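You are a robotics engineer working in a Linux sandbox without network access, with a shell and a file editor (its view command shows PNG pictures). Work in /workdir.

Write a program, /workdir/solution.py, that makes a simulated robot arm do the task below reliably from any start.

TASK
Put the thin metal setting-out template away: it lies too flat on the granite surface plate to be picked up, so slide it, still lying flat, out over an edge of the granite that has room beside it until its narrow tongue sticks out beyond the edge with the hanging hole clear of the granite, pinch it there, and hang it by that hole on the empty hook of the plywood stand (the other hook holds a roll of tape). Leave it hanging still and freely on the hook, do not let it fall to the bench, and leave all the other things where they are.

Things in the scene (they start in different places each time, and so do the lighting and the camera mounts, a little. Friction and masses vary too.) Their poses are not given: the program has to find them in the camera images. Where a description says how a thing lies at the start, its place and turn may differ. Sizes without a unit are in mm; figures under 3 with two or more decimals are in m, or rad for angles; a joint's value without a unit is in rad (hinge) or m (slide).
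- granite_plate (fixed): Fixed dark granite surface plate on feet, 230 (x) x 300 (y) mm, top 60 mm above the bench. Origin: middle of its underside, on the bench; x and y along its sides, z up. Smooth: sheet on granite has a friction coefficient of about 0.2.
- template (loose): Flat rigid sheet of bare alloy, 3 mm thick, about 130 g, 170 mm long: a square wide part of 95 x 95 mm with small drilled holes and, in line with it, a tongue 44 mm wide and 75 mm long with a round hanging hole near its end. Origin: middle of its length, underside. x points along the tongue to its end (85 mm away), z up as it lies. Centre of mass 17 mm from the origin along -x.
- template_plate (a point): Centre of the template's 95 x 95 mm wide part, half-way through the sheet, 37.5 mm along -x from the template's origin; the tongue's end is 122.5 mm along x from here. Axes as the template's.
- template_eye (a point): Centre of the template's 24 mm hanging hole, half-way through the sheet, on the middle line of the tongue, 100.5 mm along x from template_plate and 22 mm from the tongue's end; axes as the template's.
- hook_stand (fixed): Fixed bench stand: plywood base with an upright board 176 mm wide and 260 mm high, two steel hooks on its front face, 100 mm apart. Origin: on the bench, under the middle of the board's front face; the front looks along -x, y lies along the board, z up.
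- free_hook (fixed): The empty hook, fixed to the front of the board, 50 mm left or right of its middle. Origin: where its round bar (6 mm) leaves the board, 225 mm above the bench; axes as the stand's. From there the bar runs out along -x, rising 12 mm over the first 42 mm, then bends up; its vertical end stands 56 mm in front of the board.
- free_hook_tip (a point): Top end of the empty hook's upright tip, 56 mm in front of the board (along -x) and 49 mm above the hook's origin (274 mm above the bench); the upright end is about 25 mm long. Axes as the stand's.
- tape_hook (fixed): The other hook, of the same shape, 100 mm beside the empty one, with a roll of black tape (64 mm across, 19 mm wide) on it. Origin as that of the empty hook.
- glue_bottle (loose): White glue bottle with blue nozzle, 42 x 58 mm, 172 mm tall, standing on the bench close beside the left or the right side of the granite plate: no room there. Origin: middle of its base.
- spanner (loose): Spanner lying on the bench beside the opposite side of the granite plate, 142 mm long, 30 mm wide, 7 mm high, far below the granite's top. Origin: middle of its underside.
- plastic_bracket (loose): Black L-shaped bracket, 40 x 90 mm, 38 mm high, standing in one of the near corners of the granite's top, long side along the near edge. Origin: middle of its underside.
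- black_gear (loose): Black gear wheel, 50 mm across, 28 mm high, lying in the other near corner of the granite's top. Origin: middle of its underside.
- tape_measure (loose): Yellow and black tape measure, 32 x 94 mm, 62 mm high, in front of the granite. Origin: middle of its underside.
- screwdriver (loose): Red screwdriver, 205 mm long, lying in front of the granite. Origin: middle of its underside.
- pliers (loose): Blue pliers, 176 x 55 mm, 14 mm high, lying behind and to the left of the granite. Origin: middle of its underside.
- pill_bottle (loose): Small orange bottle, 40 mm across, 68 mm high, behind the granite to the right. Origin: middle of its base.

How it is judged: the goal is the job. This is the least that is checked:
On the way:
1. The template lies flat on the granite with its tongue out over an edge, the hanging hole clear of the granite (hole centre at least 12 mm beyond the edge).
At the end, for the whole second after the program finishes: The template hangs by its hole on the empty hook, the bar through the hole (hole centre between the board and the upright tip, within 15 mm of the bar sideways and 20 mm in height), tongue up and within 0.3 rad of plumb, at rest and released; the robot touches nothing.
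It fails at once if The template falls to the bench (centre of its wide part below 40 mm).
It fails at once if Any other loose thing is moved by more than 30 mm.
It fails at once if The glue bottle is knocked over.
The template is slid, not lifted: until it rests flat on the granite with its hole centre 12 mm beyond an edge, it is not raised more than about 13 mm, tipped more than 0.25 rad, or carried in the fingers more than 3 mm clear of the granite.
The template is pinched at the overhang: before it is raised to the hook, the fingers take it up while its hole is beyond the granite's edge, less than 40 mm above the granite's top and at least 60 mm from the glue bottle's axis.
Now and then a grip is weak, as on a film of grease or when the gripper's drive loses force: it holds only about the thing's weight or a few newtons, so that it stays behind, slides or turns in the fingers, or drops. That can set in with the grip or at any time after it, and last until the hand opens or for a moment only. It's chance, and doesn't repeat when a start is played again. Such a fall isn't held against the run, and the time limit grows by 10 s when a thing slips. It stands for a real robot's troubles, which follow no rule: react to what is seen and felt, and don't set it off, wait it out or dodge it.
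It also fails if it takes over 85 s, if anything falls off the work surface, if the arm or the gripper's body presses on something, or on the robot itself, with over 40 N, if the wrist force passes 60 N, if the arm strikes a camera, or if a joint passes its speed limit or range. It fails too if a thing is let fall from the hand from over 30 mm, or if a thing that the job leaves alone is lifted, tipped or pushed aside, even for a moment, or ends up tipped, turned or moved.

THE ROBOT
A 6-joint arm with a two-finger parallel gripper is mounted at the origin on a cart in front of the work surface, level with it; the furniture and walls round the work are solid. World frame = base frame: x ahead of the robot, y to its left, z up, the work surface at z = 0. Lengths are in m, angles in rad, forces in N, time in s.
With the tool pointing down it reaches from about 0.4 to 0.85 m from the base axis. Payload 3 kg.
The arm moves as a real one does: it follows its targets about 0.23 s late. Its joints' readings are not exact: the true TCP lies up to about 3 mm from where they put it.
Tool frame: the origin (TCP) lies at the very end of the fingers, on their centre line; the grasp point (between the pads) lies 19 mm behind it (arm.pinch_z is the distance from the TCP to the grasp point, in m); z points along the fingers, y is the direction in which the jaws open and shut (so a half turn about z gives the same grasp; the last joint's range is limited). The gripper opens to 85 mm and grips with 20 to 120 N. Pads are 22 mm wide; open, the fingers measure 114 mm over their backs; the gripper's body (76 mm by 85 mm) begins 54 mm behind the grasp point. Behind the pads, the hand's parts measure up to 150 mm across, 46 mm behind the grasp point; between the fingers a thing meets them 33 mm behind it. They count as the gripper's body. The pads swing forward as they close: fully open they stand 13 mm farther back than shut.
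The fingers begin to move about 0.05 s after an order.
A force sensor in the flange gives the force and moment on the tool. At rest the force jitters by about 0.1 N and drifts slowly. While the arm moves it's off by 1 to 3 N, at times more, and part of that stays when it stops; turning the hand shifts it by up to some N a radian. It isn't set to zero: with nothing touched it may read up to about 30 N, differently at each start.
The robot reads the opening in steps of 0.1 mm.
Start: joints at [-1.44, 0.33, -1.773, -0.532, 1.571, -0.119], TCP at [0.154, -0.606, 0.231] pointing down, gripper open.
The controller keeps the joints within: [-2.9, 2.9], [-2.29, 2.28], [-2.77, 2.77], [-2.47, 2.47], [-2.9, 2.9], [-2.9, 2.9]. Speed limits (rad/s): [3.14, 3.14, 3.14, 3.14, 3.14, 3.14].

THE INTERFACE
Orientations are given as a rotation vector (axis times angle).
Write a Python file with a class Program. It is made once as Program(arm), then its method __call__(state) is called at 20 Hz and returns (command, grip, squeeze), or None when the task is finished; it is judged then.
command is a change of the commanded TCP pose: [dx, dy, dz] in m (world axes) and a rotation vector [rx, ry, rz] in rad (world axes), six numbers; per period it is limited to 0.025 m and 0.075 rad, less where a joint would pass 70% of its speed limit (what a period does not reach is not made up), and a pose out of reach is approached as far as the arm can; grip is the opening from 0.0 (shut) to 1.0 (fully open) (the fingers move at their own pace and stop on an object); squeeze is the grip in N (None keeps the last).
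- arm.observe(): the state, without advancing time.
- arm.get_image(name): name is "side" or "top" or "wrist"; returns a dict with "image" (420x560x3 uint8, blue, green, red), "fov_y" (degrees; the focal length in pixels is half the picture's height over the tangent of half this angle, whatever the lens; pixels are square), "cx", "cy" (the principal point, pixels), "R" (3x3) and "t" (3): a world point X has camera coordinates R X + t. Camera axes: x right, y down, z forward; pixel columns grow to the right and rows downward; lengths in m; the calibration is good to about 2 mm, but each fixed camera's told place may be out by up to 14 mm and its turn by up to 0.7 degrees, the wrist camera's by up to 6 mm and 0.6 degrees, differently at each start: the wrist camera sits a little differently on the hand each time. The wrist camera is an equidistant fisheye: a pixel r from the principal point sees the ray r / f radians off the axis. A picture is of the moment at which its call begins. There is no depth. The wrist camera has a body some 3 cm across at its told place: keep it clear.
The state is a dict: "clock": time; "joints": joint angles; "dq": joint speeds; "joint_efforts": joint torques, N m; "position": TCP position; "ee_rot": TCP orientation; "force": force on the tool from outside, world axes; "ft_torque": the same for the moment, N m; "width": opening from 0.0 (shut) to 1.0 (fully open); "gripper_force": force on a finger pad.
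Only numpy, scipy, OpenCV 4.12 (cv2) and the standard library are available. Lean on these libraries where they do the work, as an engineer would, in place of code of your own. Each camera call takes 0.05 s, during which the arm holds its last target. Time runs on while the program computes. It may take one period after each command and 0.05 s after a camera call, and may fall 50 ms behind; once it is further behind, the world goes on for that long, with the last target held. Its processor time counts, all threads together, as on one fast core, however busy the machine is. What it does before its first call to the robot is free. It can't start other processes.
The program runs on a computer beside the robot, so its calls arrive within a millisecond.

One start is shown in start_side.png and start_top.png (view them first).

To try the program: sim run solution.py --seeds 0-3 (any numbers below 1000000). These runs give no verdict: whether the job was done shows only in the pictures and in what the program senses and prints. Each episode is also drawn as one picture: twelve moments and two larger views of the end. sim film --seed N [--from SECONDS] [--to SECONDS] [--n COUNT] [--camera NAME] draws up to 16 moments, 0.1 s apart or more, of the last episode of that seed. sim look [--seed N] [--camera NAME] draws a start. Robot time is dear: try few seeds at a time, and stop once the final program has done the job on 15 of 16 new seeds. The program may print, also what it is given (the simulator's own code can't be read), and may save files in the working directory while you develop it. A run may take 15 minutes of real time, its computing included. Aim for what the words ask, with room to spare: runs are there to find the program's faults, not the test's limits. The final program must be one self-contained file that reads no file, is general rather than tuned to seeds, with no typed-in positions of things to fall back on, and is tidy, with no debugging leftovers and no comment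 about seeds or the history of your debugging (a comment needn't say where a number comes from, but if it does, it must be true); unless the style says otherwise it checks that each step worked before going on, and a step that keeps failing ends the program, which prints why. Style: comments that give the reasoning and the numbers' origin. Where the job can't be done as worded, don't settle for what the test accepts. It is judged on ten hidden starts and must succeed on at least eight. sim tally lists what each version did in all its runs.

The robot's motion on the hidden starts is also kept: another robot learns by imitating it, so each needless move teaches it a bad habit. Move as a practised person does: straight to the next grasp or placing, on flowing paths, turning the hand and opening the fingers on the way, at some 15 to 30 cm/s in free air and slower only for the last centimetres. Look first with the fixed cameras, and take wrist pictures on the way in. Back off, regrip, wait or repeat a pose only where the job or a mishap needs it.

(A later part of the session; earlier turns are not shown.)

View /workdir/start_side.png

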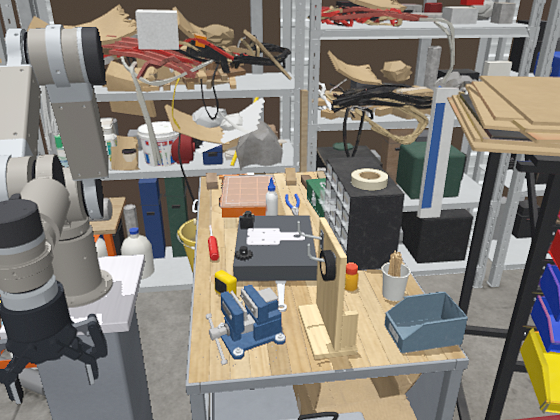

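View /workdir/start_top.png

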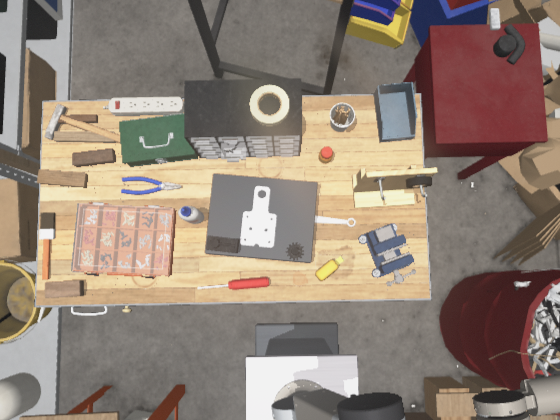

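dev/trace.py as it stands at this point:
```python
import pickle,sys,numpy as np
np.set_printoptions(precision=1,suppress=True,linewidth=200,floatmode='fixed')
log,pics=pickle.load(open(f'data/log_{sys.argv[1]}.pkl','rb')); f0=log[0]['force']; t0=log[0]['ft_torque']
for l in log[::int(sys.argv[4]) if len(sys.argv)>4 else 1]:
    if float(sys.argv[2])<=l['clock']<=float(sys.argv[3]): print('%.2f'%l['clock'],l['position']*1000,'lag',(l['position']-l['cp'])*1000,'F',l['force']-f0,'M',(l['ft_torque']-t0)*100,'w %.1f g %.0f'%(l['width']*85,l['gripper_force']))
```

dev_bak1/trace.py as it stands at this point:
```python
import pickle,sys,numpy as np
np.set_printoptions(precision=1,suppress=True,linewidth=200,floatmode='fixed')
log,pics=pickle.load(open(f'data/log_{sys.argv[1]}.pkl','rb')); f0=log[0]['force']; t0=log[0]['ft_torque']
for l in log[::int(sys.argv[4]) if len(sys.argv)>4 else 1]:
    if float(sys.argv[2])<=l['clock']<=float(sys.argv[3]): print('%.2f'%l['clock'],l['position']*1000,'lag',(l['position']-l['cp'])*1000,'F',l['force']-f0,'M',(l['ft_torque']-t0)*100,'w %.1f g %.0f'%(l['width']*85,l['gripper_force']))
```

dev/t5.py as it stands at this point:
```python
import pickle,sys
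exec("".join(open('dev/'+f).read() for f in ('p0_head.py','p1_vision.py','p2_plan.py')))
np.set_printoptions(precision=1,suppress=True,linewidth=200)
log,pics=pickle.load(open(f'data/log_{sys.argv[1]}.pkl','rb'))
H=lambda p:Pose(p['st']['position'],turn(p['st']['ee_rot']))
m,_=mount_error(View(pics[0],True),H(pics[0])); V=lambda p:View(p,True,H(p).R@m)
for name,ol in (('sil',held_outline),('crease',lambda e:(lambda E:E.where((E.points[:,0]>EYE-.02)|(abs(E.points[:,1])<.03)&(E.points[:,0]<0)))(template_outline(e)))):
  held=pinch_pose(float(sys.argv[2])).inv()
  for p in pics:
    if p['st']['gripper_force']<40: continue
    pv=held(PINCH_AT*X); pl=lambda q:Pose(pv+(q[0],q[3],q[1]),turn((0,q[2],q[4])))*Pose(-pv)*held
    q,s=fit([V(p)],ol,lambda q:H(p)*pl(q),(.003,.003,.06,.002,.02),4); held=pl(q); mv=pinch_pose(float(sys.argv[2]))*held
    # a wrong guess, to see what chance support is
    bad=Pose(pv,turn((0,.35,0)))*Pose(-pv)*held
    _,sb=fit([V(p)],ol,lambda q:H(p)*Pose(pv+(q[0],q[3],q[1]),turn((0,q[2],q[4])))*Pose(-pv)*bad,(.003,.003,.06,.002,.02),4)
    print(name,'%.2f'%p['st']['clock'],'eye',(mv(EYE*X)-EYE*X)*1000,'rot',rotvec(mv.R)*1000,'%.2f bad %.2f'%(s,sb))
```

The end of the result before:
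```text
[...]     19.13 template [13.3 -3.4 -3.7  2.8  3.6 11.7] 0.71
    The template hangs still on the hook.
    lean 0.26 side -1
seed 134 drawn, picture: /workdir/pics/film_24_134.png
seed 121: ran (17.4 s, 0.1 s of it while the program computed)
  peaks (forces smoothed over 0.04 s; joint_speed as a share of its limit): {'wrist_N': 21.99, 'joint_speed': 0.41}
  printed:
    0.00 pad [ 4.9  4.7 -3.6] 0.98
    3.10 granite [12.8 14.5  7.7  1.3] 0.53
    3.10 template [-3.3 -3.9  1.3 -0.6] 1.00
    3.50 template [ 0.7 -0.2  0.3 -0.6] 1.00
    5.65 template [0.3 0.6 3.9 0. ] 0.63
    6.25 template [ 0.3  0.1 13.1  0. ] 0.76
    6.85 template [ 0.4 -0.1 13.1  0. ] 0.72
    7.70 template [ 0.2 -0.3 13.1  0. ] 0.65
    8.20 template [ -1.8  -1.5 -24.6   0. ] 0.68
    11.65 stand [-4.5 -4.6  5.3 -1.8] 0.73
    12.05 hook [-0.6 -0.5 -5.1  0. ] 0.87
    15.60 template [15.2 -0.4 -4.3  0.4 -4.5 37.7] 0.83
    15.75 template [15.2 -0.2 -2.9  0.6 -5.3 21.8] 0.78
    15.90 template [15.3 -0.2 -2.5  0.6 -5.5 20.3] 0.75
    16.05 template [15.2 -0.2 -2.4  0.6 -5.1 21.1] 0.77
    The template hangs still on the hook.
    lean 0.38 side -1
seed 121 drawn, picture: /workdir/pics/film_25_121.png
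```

```bash
cd /workdir && python3 - <<'EOF'
import pickle,cv2,numpy as np
I=[]
for s in (134,121,0,138):
    log,pics=pickle.load(open(f'data/log_{s}.pkl','rb')); p=pics[2]
    im=cv2.resize((255*(p['image']/255)**.75).astype('u1'),None,fx=2,fy=2,interpolation=cv2.INTER_CUBIC)
    for u in p['fits'][0][0]: cv2.circle(im,tuple(np.rint((u*2+.5)*8).astype(int)),12,(0,0,255),-1,cv2.LINE_AA,3)
    I.append(im)
cv2.imwrite('pics/s.png',np.vstack([np.hstack(I[:2]),np.hstack(I[2:])]))
EOF
python3 dev/trace.py 134 12.6 17.8 2 | cut -c1-170
```

View /workdir/pics/s.png

```text
12.68 [ 548.2 -200.3  264.1] lag [ 0.2 -0.4 12.5] F [ 1.8  2.5 -0.5] M [ -2.8  22.8 -30.6] w 41.8 g 51
12.83 [ 550.4 -201.6  262.0] lag [ 3.2  1.7 18.7] F [ 2.1  2.6 -0.4] M [ -5.1  19.7 -31.3] w 41.8 g 51
12.93 [ 549.7 -201.3  256.1] lag [ 1.7  2.0 18.5] F [ 2.7  2.4 -0.6] M [ -5.2  21.4 -30.5] w 41.8 g 51
13.03 [ 549.0 -202.1  249.4] lag [-0.3  0.9 17.7] F [ 3.1  3.2 -0.7] M [ -4.4  23.7 -30.4] w 41.8 g 51
13.13 [ 549.2 -203.2  243.4] lag [-2.1 -0.5 17.3] F [ 2.6  3.2 -0.8] M [ -6.9  23.9 -30.5] w 41.8 g 51
13.23 [ 550.4 -203.7  237.3] lag [-4.1 -1.3 16.1] F [ 2.7  2.8 -0.4] M [ -7.1  26.9 -30.8] w 41.8 g 51
13.33 [ 552.3 -203.9  231.4] lag [-6.2 -1.9 14.0] F [ 2.6  3.5 -0.6] M [ -9.1  34.8 -31.0] w 41.8 g 51
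13.43 [ 555.1 -203.9  225.9] lag [-8.3 -2.3 12.0] F [ 2.3  3.1 -0.4] M [-12.0  40.1 -29.6] w 41.8 g 51
13.53 [ 558.7 -203.9  221.4] lag [-9.4 -2.6 10.7] F [2.0 2.6 0.1] M [-13.1  46.7 -31.0] w 41.8 g 51
13.63 [ 563.0 -203.7  217.5] lag [-12.6  -0.7   6.0] F [1.6 3.1 0.3] M [-14.6  52.6 -31.6] w 41.8 g 51
13.73 [ 567.8 -203.6  214.2] lag [-12.1  -1.1   5.1] F [ 0.8  3.2 -0.8] M [-17.4  65.0 -33.1] w 41.8 g 51
13.83 [ 573.3 -203.4  211.6] lag [-0.3 -0.1 -0.2] F [-9.2 11.0 -6.7] M [ 71.6 284.8 107.0] w 41.8 g 51
13.93 [ 576.3 -203.3  210.5] lag [ 5.6  0.4 -2.7] F [-2.3  8.2 -7.2] M [ 37.1 188.2  55.2] w 41.8 g 51
14.03 [ 575.4 -203.5  210.4] lag [ 4.5  0.1 -2.6] F [ 2.8 13.7 -5.3] M [100.3 111.0  99.7] w 41.7 g 51
14.13 [ 572.5 -205.2  209.6] lag [-1.4 -0.8 -0.2] F [-2.7 17.4 -9.6] M [130.9 234.2 164.9] w 41.7 g 52
14.23 [ 571.8 -205.5  209.5] lag [-2.1 -1.1 -0.3] F [-9.0 16.2 -9.4] M [123.4 310.6 176.9] w 41.7 g 53
14.33 [ 572.5 -205.1  209.5] lag [-1.7 -1.0 -0.1] F [-8.3 11.8 -8.6] M [ 67.7 298.0 120.1] w 41.7 g 53
14.43 [ 573.5 -204.2  209.9] lag [0.5 0.4 0.2] F [-1.1  7.0 -4.8] M [ 19.2 159.6  34.5] w 41.7 g 53
14.53 [ 573.9 -203.8  210.1] lag [0.8 0.8 0.4] F [ 0.3  7.7 -3.6] M [ 29.6 115.6  27.0] w 41.7 g 53
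14.63 [ 573.9 -203.8  210.1] lag [0.5 0.6 0.5] F [ 0.2  7.4 -3.7] M [ 30.7 116.0  27.9] w 41.7 g 53
14.73 [ 573.8 -203.8  209.6] lag [-1.3 -0.3  0.9] F [ 1.1  5.5 -1.9] M [ 5.5 83.1 -8.4] w 41.7 g 53
14.83 [ 573.6 -204.4  209.4] lag [-4.7 -2.5  2.2] F [ 1.1  9.0 -1.8] M [ 57.6 102.6  53.8] w 41.7 g 53
14.93 [ 574.7 -204.5  209.3] lag [-7.8 -4.7  4.1] F [-2.3  9.6 -6.8] M [ 38.0 205.6  67.9] w 41.7 g 53
15.03 [ 576.9 -203.6  208.5] lag [-4.3 -2.8  2.4] F [ 1.4  2.0 -0.1] M [-20.5  68.4 -33.3] w 41.7 g 53
15.13 [ 578.9 -201.8  205.7] lag [ 2.0  1.8 -2.8] F [ 2.0  2.7 -0.6] M [-19.6  77.0 -32.7] w 41.7 g 53
15.23 [ 579.1 -201.8  205.3] lag [ 2.2  1.8 -3.1] F [1.8 2.6 0.8] M [-25.3  70.8 -37.2] w 41.7 g 53
15.33 [ 578.2 -203.8  205.8] lag [ 0.2 -0.7 -2.2] F [ 1.4  2.8 -0.4] M [-23.1  76.0 -35.6] w 41.7 g 53
15.43 [ 577.5 -204.9  206.8] lag [-0.2 -0.3  0.4] F [ 0.3 12.5 -5.6] M [ 56.2 176.9  90.4] w 41.7 g 52
15.53 [ 577.5 -205.0  206.9] lag [-0.3 -0.4  0.5] F [-0.1 12.4 -5.7] M [ 62.6 172.4  95.0] w 41.7 g 52
15.63 [ 577.5 -205.0  206.9] lag [-0.7 -0.6  0.7] F [ 0.0 12.3 -5.5] M [ 62.9 171.3  97.0] w 41.7 g 52
15.73 [ 577.5 -205.0  207.0] lag [-2.6 -1.9  1.6] F [-0.6 12.1 -7.0] M [ 56.3 195.5  97.9] w 41.7 g 52
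15.83 [ 577.9 -204.5  206.9] lag [-0.3 -0.2  0.2] F [-0.1  5.2 -3.0] M [ -3.6 126.6   2.1] w 41.7 g 53
15.93 [ 578.5 -203.6  206.3] lag [ 0.5  0.9 -0.6] F [ 1.8  3.1 -0.9] M [-19.6  78.2 -32.1] w 41.7 g 53
16.03 [ 578.4 -203.6  206.1] lag [ 0.5  0.9 -0.8] F [ 1.2  2.6 -0.4] M [-22.1  79.0 -34.3] w 41.7 g 53
16.13 [ 578.2 -203.6  205.2] lag [-0.9  0.4 -1.2] F [1.9 2.6 0.7] M [-21.7  76.7 -31.8] w 41.7 g 53
16.23 [ 578.0 -204.3  205.7] lag [-3.8 -1.7  0.3] F [1.3 3.1 0.4] M [-16.9  72.6 -30.7] w 41.7 g 53
16.33 [ 578.3 -204.5  206.2] lag [-7.6 -3.9  2.5] F [-1.2  5.6 -3.2] M [ -0.6 145.7  20.4] w 41.7 g 53
16.43 [ 580.9 -203.6  207.0] lag [-9.5 -5.0  5.4] F [-0.6  4.8 -1.9] M [ -4.0 125.5   8.3] w 41.7 g 53
16.53 [ 584.8 -202.6  206.5] lag [-8.8 -5.4  7.5] F [-0.1  4.0 -0.8] M [-11.5 104.2 -11.4] w 41.7 g 53
16.63 [ 589.1 -201.7  205.1] lag [-6.4 -4.9  8.3] F [1.8 2.4 0.1] M [-24.8  84.5 -36.1] w 41.7 g 53
16.73 [ 592.4 -200.4  202.9] lag [-3.5 -3.6  7.3] F [ 1.7  1.6 -0.0] M [-25.4  91.7 -36.5] w 41.7 g 53
16.83 [ 594.5 -199.2  200.5] lag [-1.5 -2.4  5.0] F [0.6 2.0 0.6] M [-28.7  93.2 -36.1] w 41.7 g 53
16.93 [ 595.5 -198.3  198.9] lag [-0.5 -1.5  3.3] F [1.2 1.9 0.6] M [-26.7  90.6 -35.6] w 41.7 g 53
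17.03 [ 595.9 -197.6  197.8] lag [-0.1 -0.9  2.2] F [1.4 2.7 0.1] M [-25.3  96.5 -33.2] w 41.7 g 53
17.13 [ 596.0 -197.3  197.0] lag [ 0.1 -0.6  1.4] F [1.0 2.3 0.9] M [-28.6  94.7 -37.7] w 41.7 g 53
17.23 [ 596.1 -197.1  196.8] lag [ 1.1 -0.2  0.5] F [1.2 2.6 2.6] M [-22.9  71.3 -36.2] w 54.9 g 0
17.33 [ 596.0 -197.1  196.6] lag [ 6.1  0.9 -3.2] F [1.3 2.4 2.7] M [-22.7  71.3 -35.5] w 62.0 g 0
17.43 [ 595.7 -197.8  196.9] lag [14.9  2.1 -9.2] F [1.2 2.8 2.1] M [-20.4  71.4 -34.0] w 62.0 g 0
17.53 [ 592.5 -198.8  197.0] lag [ 23.9   3.6 -17.5] F [1.9 2.5 2.2] M [-22.7  74.1 -36.7] w 62.0 g 0
17.63 [ 585.3 -199.9  202.1] lag [ 27.9   4.8 -20.2] F [1.7 2.8 1.8] M [-19.4  72.3 -35.8] w 62.0 g 0
17.73 [ 575.9 -202.0  210.0] lag [ 25.5   4.2 -17.2] F [2.0 2.9 1.5] M [-20.3  70.5 -37.0] w 62.0 g 0
```

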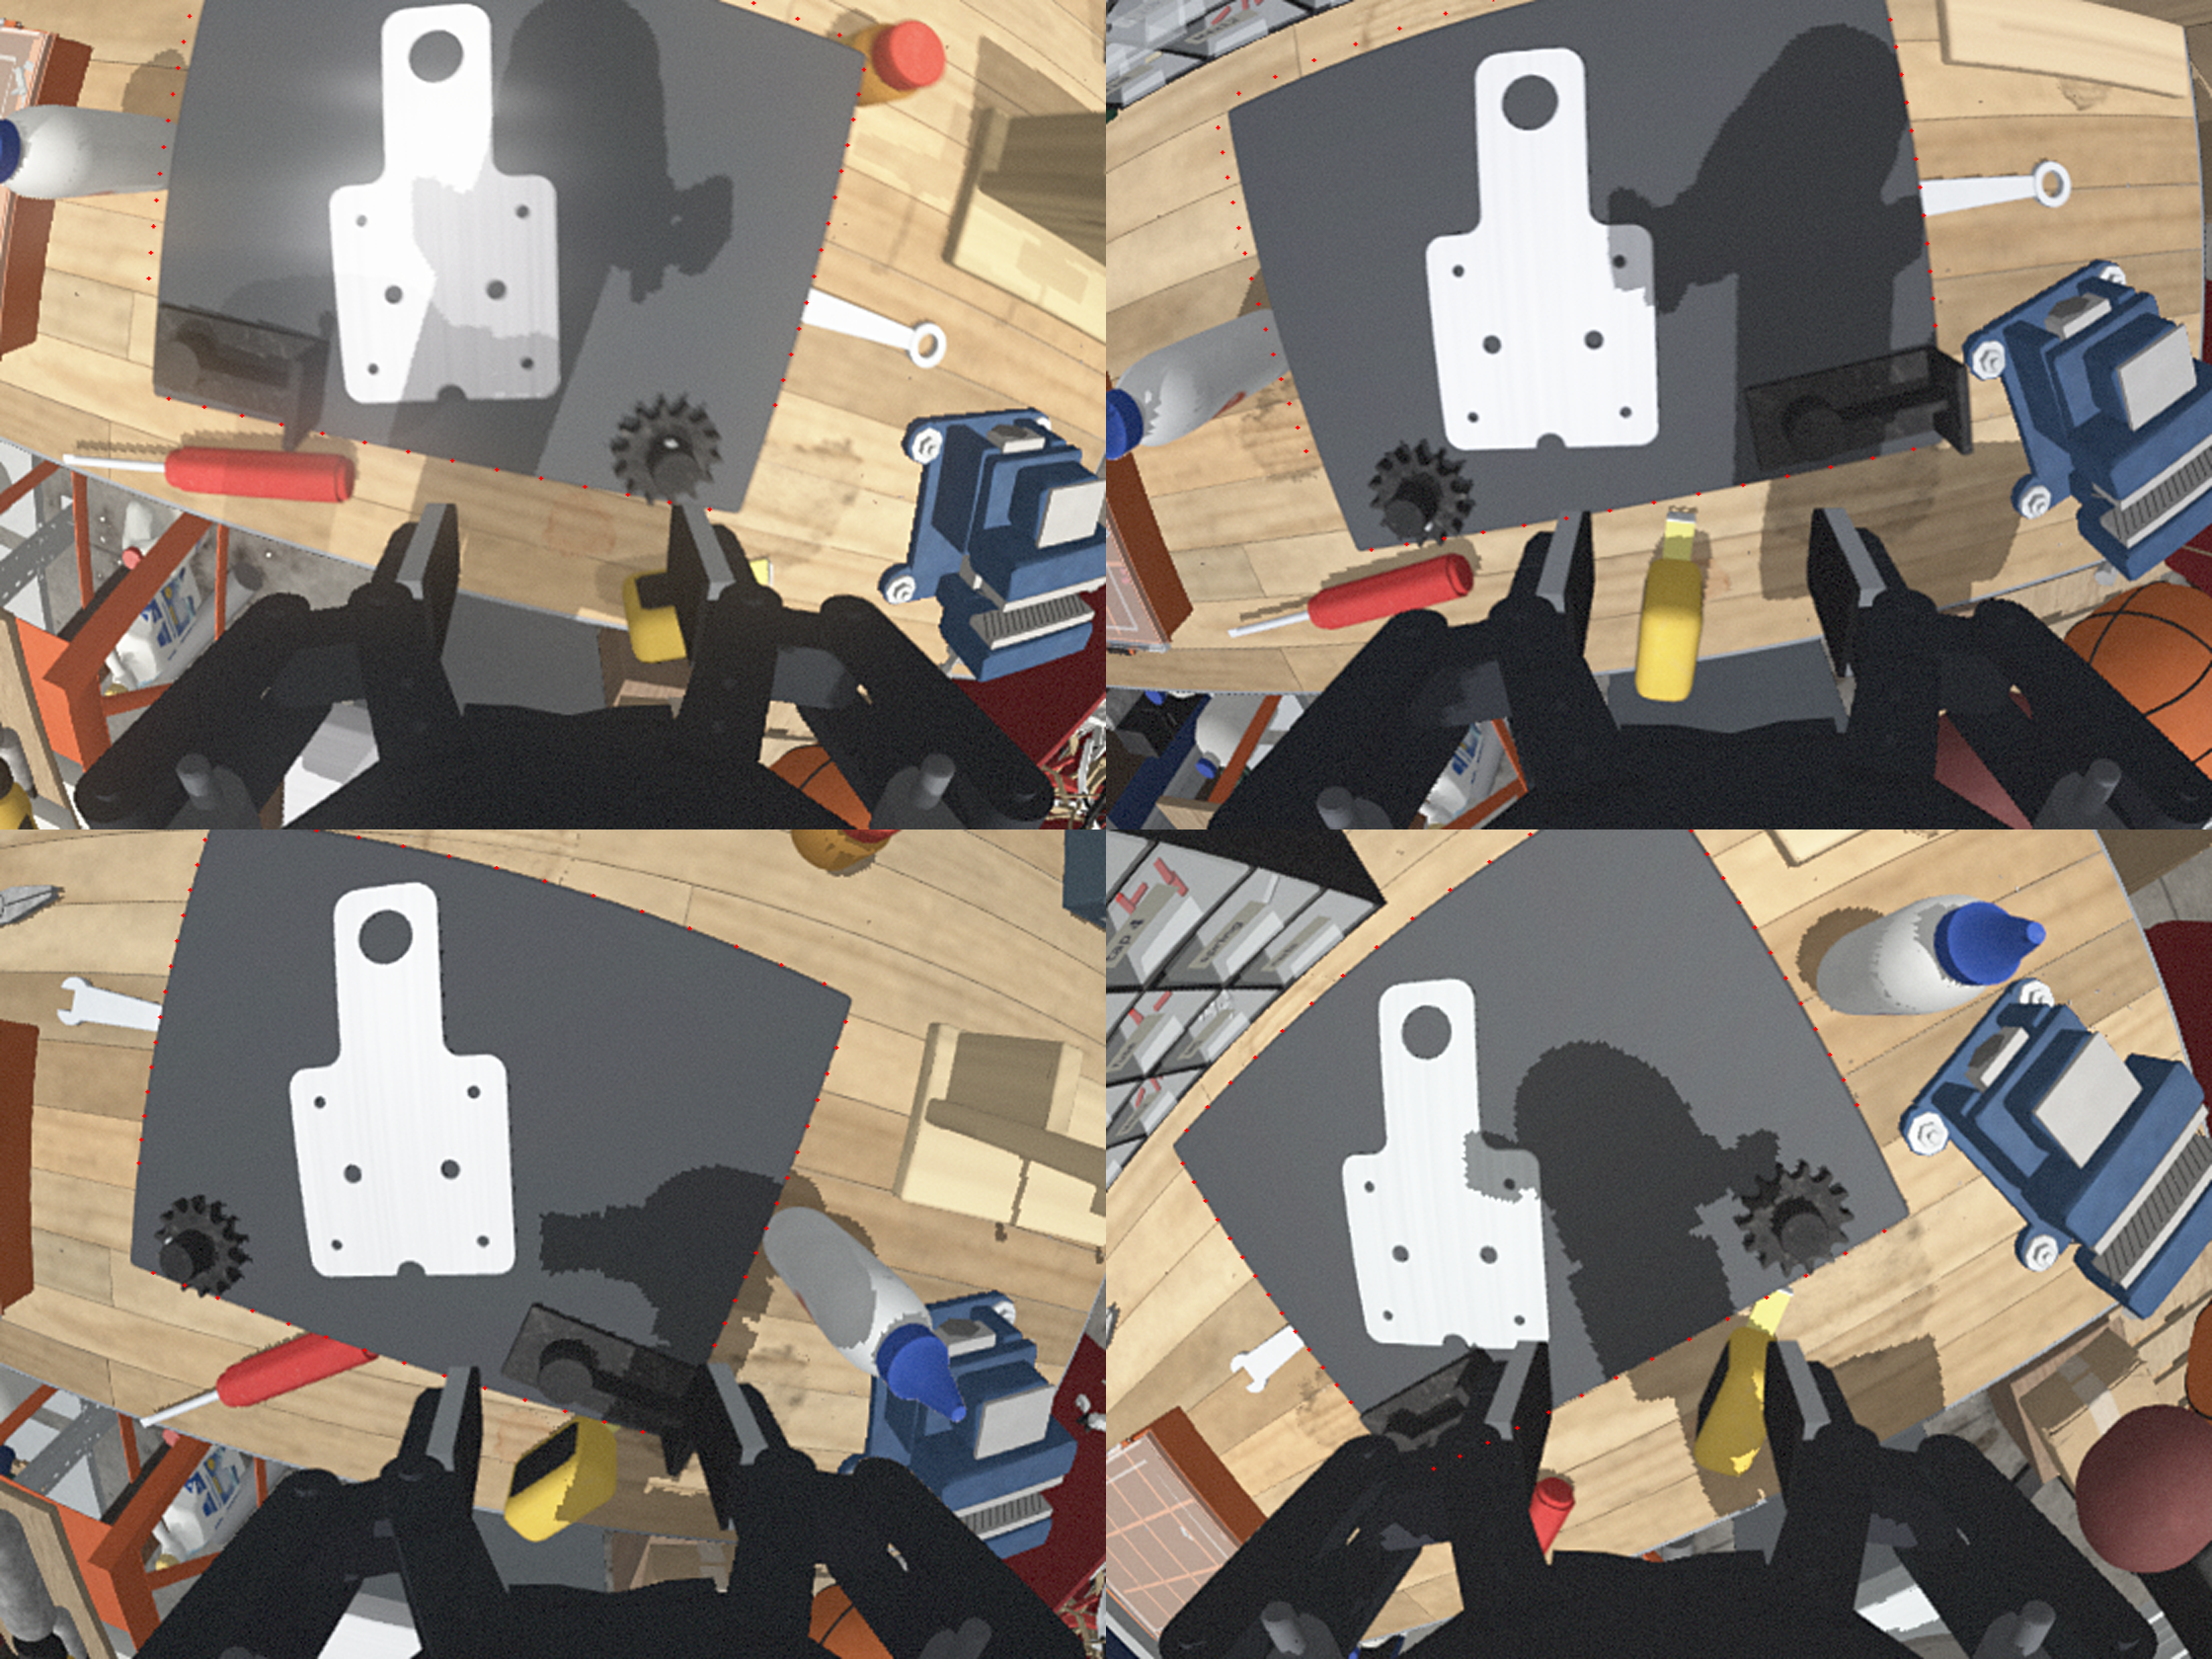

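```bash
cd /workdir && cat > dev/t9.py <<'EOF'
import pickle,sys
exec("".join(open('dev/'+f).read() for f in ('p0_head.py','p1_vision.py','p2_plan.py')))
np.set_printoptions(precision=1,suppress=True,linewidth=200,floatmode='fixed')
H=lambda p:Pose(p['st']['position'],turn(p['st']['ee_rot']))
I=[]
for sd in sys.argv[1:]:
    log,pics=pickle.load(open(f'data/log_{sd}.pkl','rb'))
    m,_=mount_error(View(pics[0],True),H(pics[0])); V=lambda p:View(p,True,H(p).R@m)
    sc=Scene(View(pics[1])); G=sc.granite.moved(-.0035*Z)
    G,s=fit_flat([V(pics[2])],granite_outline,G,.03,.05); s1=s
    G,s=fit_flat([V(pics[2])],granite_outline,G,.005,.02,.003); print(sd,'granite z %.1f'%(G.p[2]*1000),s1,s); sc.correct(G)
    near=[p for p in pics if p['name']=='wrist' and p['st']['gripper_force']>40 and np.linalg.norm(H(p).p-sc.stand((-.07,sc.free_y,.27)))<.15]
    tip=lambda S:((S((-.056,sc.free_y,.274))-ref)*1000)
    so=partial(stand_outline,sc.free_y); ho=partial(hook_outline,sc.free_y)
    both=lambda e:hook_outline(sc.free_y,e)+(lambda o:o.where(o.points[:,0]<-.03))(hook_outline(-sc.free_y,e))
    S0,s=fit_flat([V(near[len(near)//2])],so,sc.stand,.012,.05,.002)
    v=V(pics[-1]); q,s=fit([v],so,lambda q:flat(*(S0.p+q[:3]),S0.yaw+q[3]),(.006,.006,.006,.02)); T=flat(*(S0.p+q[:3]),S0.yaw+q[3]); ref=T((-.056,sc.free_y,.274)); print('  truth',ref*1000,'%.2f'%s)
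    for i,p in enumerate(near):
        out=''
        for nm,ol,vs in (('stand',so,[p]),('both',both,[p]),('multi',both,near[1:i+1:2]+[p]),('multiS',so,near[1:i+1:2]+[p])):
            S,s=fit_flat([V(x) for x in vs],ol,S0,.006,.03,.004); out+=' %s %s %.2f'%(nm,tip(S),s)
        print('  %.2f d %3.0f'%(p['st']['clock'],1000*np.linalg.norm(H(p).p-ref)),out)
    for p in (near[len(near)//2],pics[-1]):
        v=V(p); im=cv2.resize(v.image,None,fx=2,fy=2,interpolation=cv2.INTER_CUBIC); S=T if p is pics[-1] else S0
        for u in v.pixels(S(so(S.inv()(v.eye)).points)): cv2.circle(im,tuple(np.rint((u*2+.5)*8).astype(int)),10,(0,0,255),-1,cv2.LINE_AA,3)
        I.append(im[:560,300:])
cv2.imwrite('pics/s.png',np.vstack([np.hstack(I[i:i+2]) for i in range(0,min(len(I),6),2)]))
EOF
OMP_NUM_THREADS=1 python3 dev/t9.py 134 121 0 138 5
```

View /workdir/pics/s.png

```text
134 granite z -5.6 0.6590909090909091 0.9285714285714286
  truth [ 574.0 -195.1  272.0] 0.61
  10.48 d 154  stand [-3.1  0.4  1.9] 0.00 both [-3.1  0.4  1.9] 0.00 multi [-3.1  0.4  1.9] 0.00 multiS [-3.1  0.4  1.9] 0.00
  10.73 d 150  stand [-3.1  0.4  1.9] 0.00 both [-3.1  0.4  1.9] 0.00 multi [-3.1  0.4  1.9] 0.00 multiS [-3.1  0.4  1.9] 0.00
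  10.98 d 137  stand [-3.1  0.4  1.9] 0.00 both [-3.1  0.4  1.9] 0.00 multi [-3.1  0.4  1.9] 0.00 multiS [-3.1  0.4  1.9] 0.00
  11.23 d 121  stand [-2.9  0.4  0.9] 0.87 both [-2.9  0.4  0.9] 0.87 multi [-2.9  0.4  0.9] 0.87 multiS [-2.9  0.4  0.9] 0.87
  11.48 d 101  stand [-3.0  0.4  1.9] 0.71 both [-2.8 -0.1  0.4] 0.87 multi [-2.9  0.2  0.6] 0.86 multiS [-3.0  0.5  1.6] 0.72
  11.53 d  97  stand [-3.1  0.4  1.9] 0.77 both [-2.8 -0.1  0.4] 0.83 multi [-2.9  0.0  0.6] 0.84 multiS [-3.0  0.4  1.6] 0.75
  11.78 d  76  stand [-2.5 -0.2  1.0] 0.77 both [-2.6 -0.4 -0.2] 0.83 multi [-2.8 -0.1  0.3] 0.80 multiS [-2.7  0.2  1.1] 0.74
  11.98 d  56  stand [-2.3 -0.3  0.9] 0.71 both [-2.6 -0.4 -0.1] 0.83 multi [-2.7 -0.2  0.1] 0.81 multiS [-2.4 -0.1  0.8] 0.67
  12.23 d  36  stand [-1.9 -0.0  0.6] 0.56 both [-3.1 -0.3 -0.1] 0.67 multi [-2.8 -0.2  0.2] 0.76 multiS [-2.4 -0.0  0.8] 0.65
  12.48 d  29  stand [-2.3  0.1  1.1] 0.74 both [-2.8  0.0  0.3] 0.87 multi [-2.8 -0.0  0.3] 0.86 multiS [-2.4  0.1  1.0] 0.71
  12.73 d  27  stand [-2.3  0.1  1.0] 0.73 both [-2.8  0.0  0.2] 0.81 multi [-2.8 -0.0  0.3] 0.84 multiS [-2.4  0.1  1.0] 0.71
121 granite z -5.1 0.673469387755102 0.9787234042553191
  truth [ 615.3 -318.6  271.1] 0.59
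  11.05 d 160  stand [-1.9  3.5 -0.3] 0.77 both [-1.0  2.7  0.4] 0.75 multi [-1.0  2.7  0.4] 0.75 multiS [-1.9  3.5 -0.3] 0.77
  11.30 d 134  stand [-3.0  2.5  0.6] 0.76 both [-3.0  2.5  0.6] 0.76 multi [-3.3  3.0 -0.3] 0.76 multiS [-3.3  3.0 -0.3] 0.76
  11.55 d 107  stand [-1.8  1.2  1.0] 0.73 both [-2.0  1.3  1.0] 0.79 multi [-2.2  1.5  1.7] 0.71 multiS [-1.4  1.3  1.9] 0.67
  11.65 d  97  stand [-1.6  1.0  1.1] 0.70 both [-2.0  1.1  0.8] 0.81 multi [-2.1  1.2  1.0] 0.69 multiS [-1.7  1.0  1.3] 0.62
  11.90 d  73  stand [-2.0  1.0  1.2] 0.73 both [-2.3  1.0  0.5] 0.83 multi [-2.2  1.1  0.9] 0.70 multiS [-1.9  1.1  1.4] 0.64
  12.05 d  58  stand [-2.3  0.8  1.4] 0.80 both [-2.5  0.8  0.8] 0.88 multi [-2.4  0.9  1.0] 0.75 multiS [-2.2  1.0  1.6] 0.66
  12.30 d  37  stand [-2.1  0.6  1.3] 0.62 both [-2.5  0.6  1.0] 0.58 multi [-2.4  0.9  0.9] 0.66 multiS [-2.1  0.9  1.5] 0.58
  12.55 d  30  stand [-2.4  0.8  1.8] 0.72 both [-2.7  0.8  1.3] 0.81 multi [-2.5  0.9  1.3] 0.74 multiS [-2.3  0.9  1.8] 0.67
  12.80 d  30  stand [-2.3  0.8  1.8] 0.70 both [-2.6  0.8  1.3] 0.79 multi [-2.5  0.9  1.3] 0.74 multiS [-2.3  0.9  1.8] 0.67
0 granite z -3.8 0.98 0.9811320754716981
  truth [ 556.7 -210.7  270.9] 0.63
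  11.64 d 123  stand [-2.2  1.6  1.8] 0.79 both [-2.7 -1.3 -0.2] 0.94 multi [-2.7 -1.3 -0.2] 0.94 multiS [-2.2  1.6  1.8] 0.79
  11.89 d  97  stand [-2.6  1.1  0.7] 0.79 both [-2.9  0.3 -0.2] 0.95 multi [-2.9  0.1 -0.4] 0.95 multiS [-2.6  1.1  0.7] 0.79
  11.94 d  93  stand [-2.7  1.3  1.0] 0.80 both [-2.9  0.7  0.1] 0.90 multi [-2.9  0.5 -0.2] 0.91 multiS [-2.7  1.2  1.0] 0.78
  12.19 d  75  stand [-2.8  1.3  1.1] 0.81 both [-3.2  0.9  0.4] 0.90 multi [-3.1  0.9  0.6] 0.88 multiS [-2.7  1.3  1.0] 0.80
  12.34 d  60  stand [-2.8  1.3  1.2] 0.71 both [-3.3  0.8  0.6] 0.85 multi [-3.1  0.9  0.6] 0.87 multiS [-2.7  1.3  1.1] 0.76
  12.59 d  40  stand [-2.9  1.0  1.4] 0.76 both [-3.3  0.8  0.9] 0.85 multi [-3.2  0.8  0.6] 0.85 multiS [-2.7  1.1  1.0] 0.74
  12.84 d  33  stand [-2.6  1.1  1.5] 0.63 both [-7.0 -0.7  0.2] 0.71 multi [-3.1  0.8  0.6] 0.81 multiS [-2.7  1.1  1.0] 0.72
  13.09 d  31  stand [-2.6  1.1  1.5] 0.65 both [-4.3  0.4  0.9] 0.71 multi [-3.2  0.8  0.7] 0.78 multiS [-2.7  1.0  1.1] 0.69
138 granite z -3.6 0.9 0.9
  truth [ 619.4 -233.3  270.9] 0.61
  11.79 d 134  stand [-3.3  0.4  0.7] 0.75 both [-3.3  0.4  0.7] 0.81 multi [-3.3  0.4  0.7] 0.81 multiS [-3.3  0.4  0.7] 0.75
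  12.04 d  99  stand [-3.2  0.7  0.7] 0.71 both [-3.5  0.0  0.0] 0.85 multi [-3.5  0.0 -0.0] 0.85 multiS [-3.2  0.7  0.7] 0.71
  12.14 d  90  stand [-3.2  1.1  1.2] 0.78 both [-3.4  0.5  0.4] 0.92 multi [-3.4  0.4  0.3] 0.86 multiS [-3.2  1.0  1.0] 0.75
  12.39 d  69  stand [-3.2  1.1  1.2] 0.77 both [-3.6  0.5  0.4] 0.92 multi [-3.5  0.5  0.5] 0.88 multiS [-3.2  1.0  1.1] 0.76
  12.54 d  56  stand [-3.1  1.1  1.2] 0.78 both [-3.6  0.5  0.5] 0.87 multi [-3.5  0.6  0.5] 0.87 multiS [-3.2  1.0  1.1] 0.75
  12.79 d  38  stand [-3.0  1.0  1.2] 0.68 both [-3.0  1.1  1.1] 0.81 multi [-3.4  0.8  0.8] 0.83 multiS [-3.1  1.0  1.0] 0.70
  13.04 d  33  stand [-2.6  1.3  1.5] 0.65 both [-3.4  0.9  1.2] 0.69 multi [-3.4  0.8  0.8] 0.81 multiS [-3.1  1.0  1.1] 0.68
  13.29 d  31  stand [-3.5  0.9  1.5] 0.65 both [-3.9  0.7  1.1] 0.71 multi [-3.6  0.7  1.0] 0.77 multiS [-3.3  0.9  1.2] 0.70
5 granite z -5.2 0.6521739130434783 0.9777777777777777
  truth [ 605.9 -186.1  271.0] 0.63
  11.55 d 138  stand [-3.4  0.7  2.1] 0.00 both [-3.4  0.7  2.1] 0.00 multi [-3.4  0.7  2.1] 0.00 multiS [-3.4  0.7  2.1] 0.00
  11.90 d 101  stand [-3.7  0.7  1.5] 0.74 both [-3.7  0.7  1.5] 0.72 multi [-3.7  0.7  1.5] 0.72 multiS [-3.7  0.7  1.5] 0.74
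  12.30 d  61  stand [-3.4  0.7  2.1] 0.82 both [-3.6  0.6  1.9] 0.83 multi [-3.6  0.6  1.7] 0.78 multiS [-3.5  0.7  1.9] 0.82
  15.30 d  88  stand [0.8 0.4 0.1] 0.61 both [ 0.7  0.3 -0.0] 0.57 multi [-3.6 -0.2  0.7] 0.51 multiS [0.7 0.5 0.2] 0.54
```

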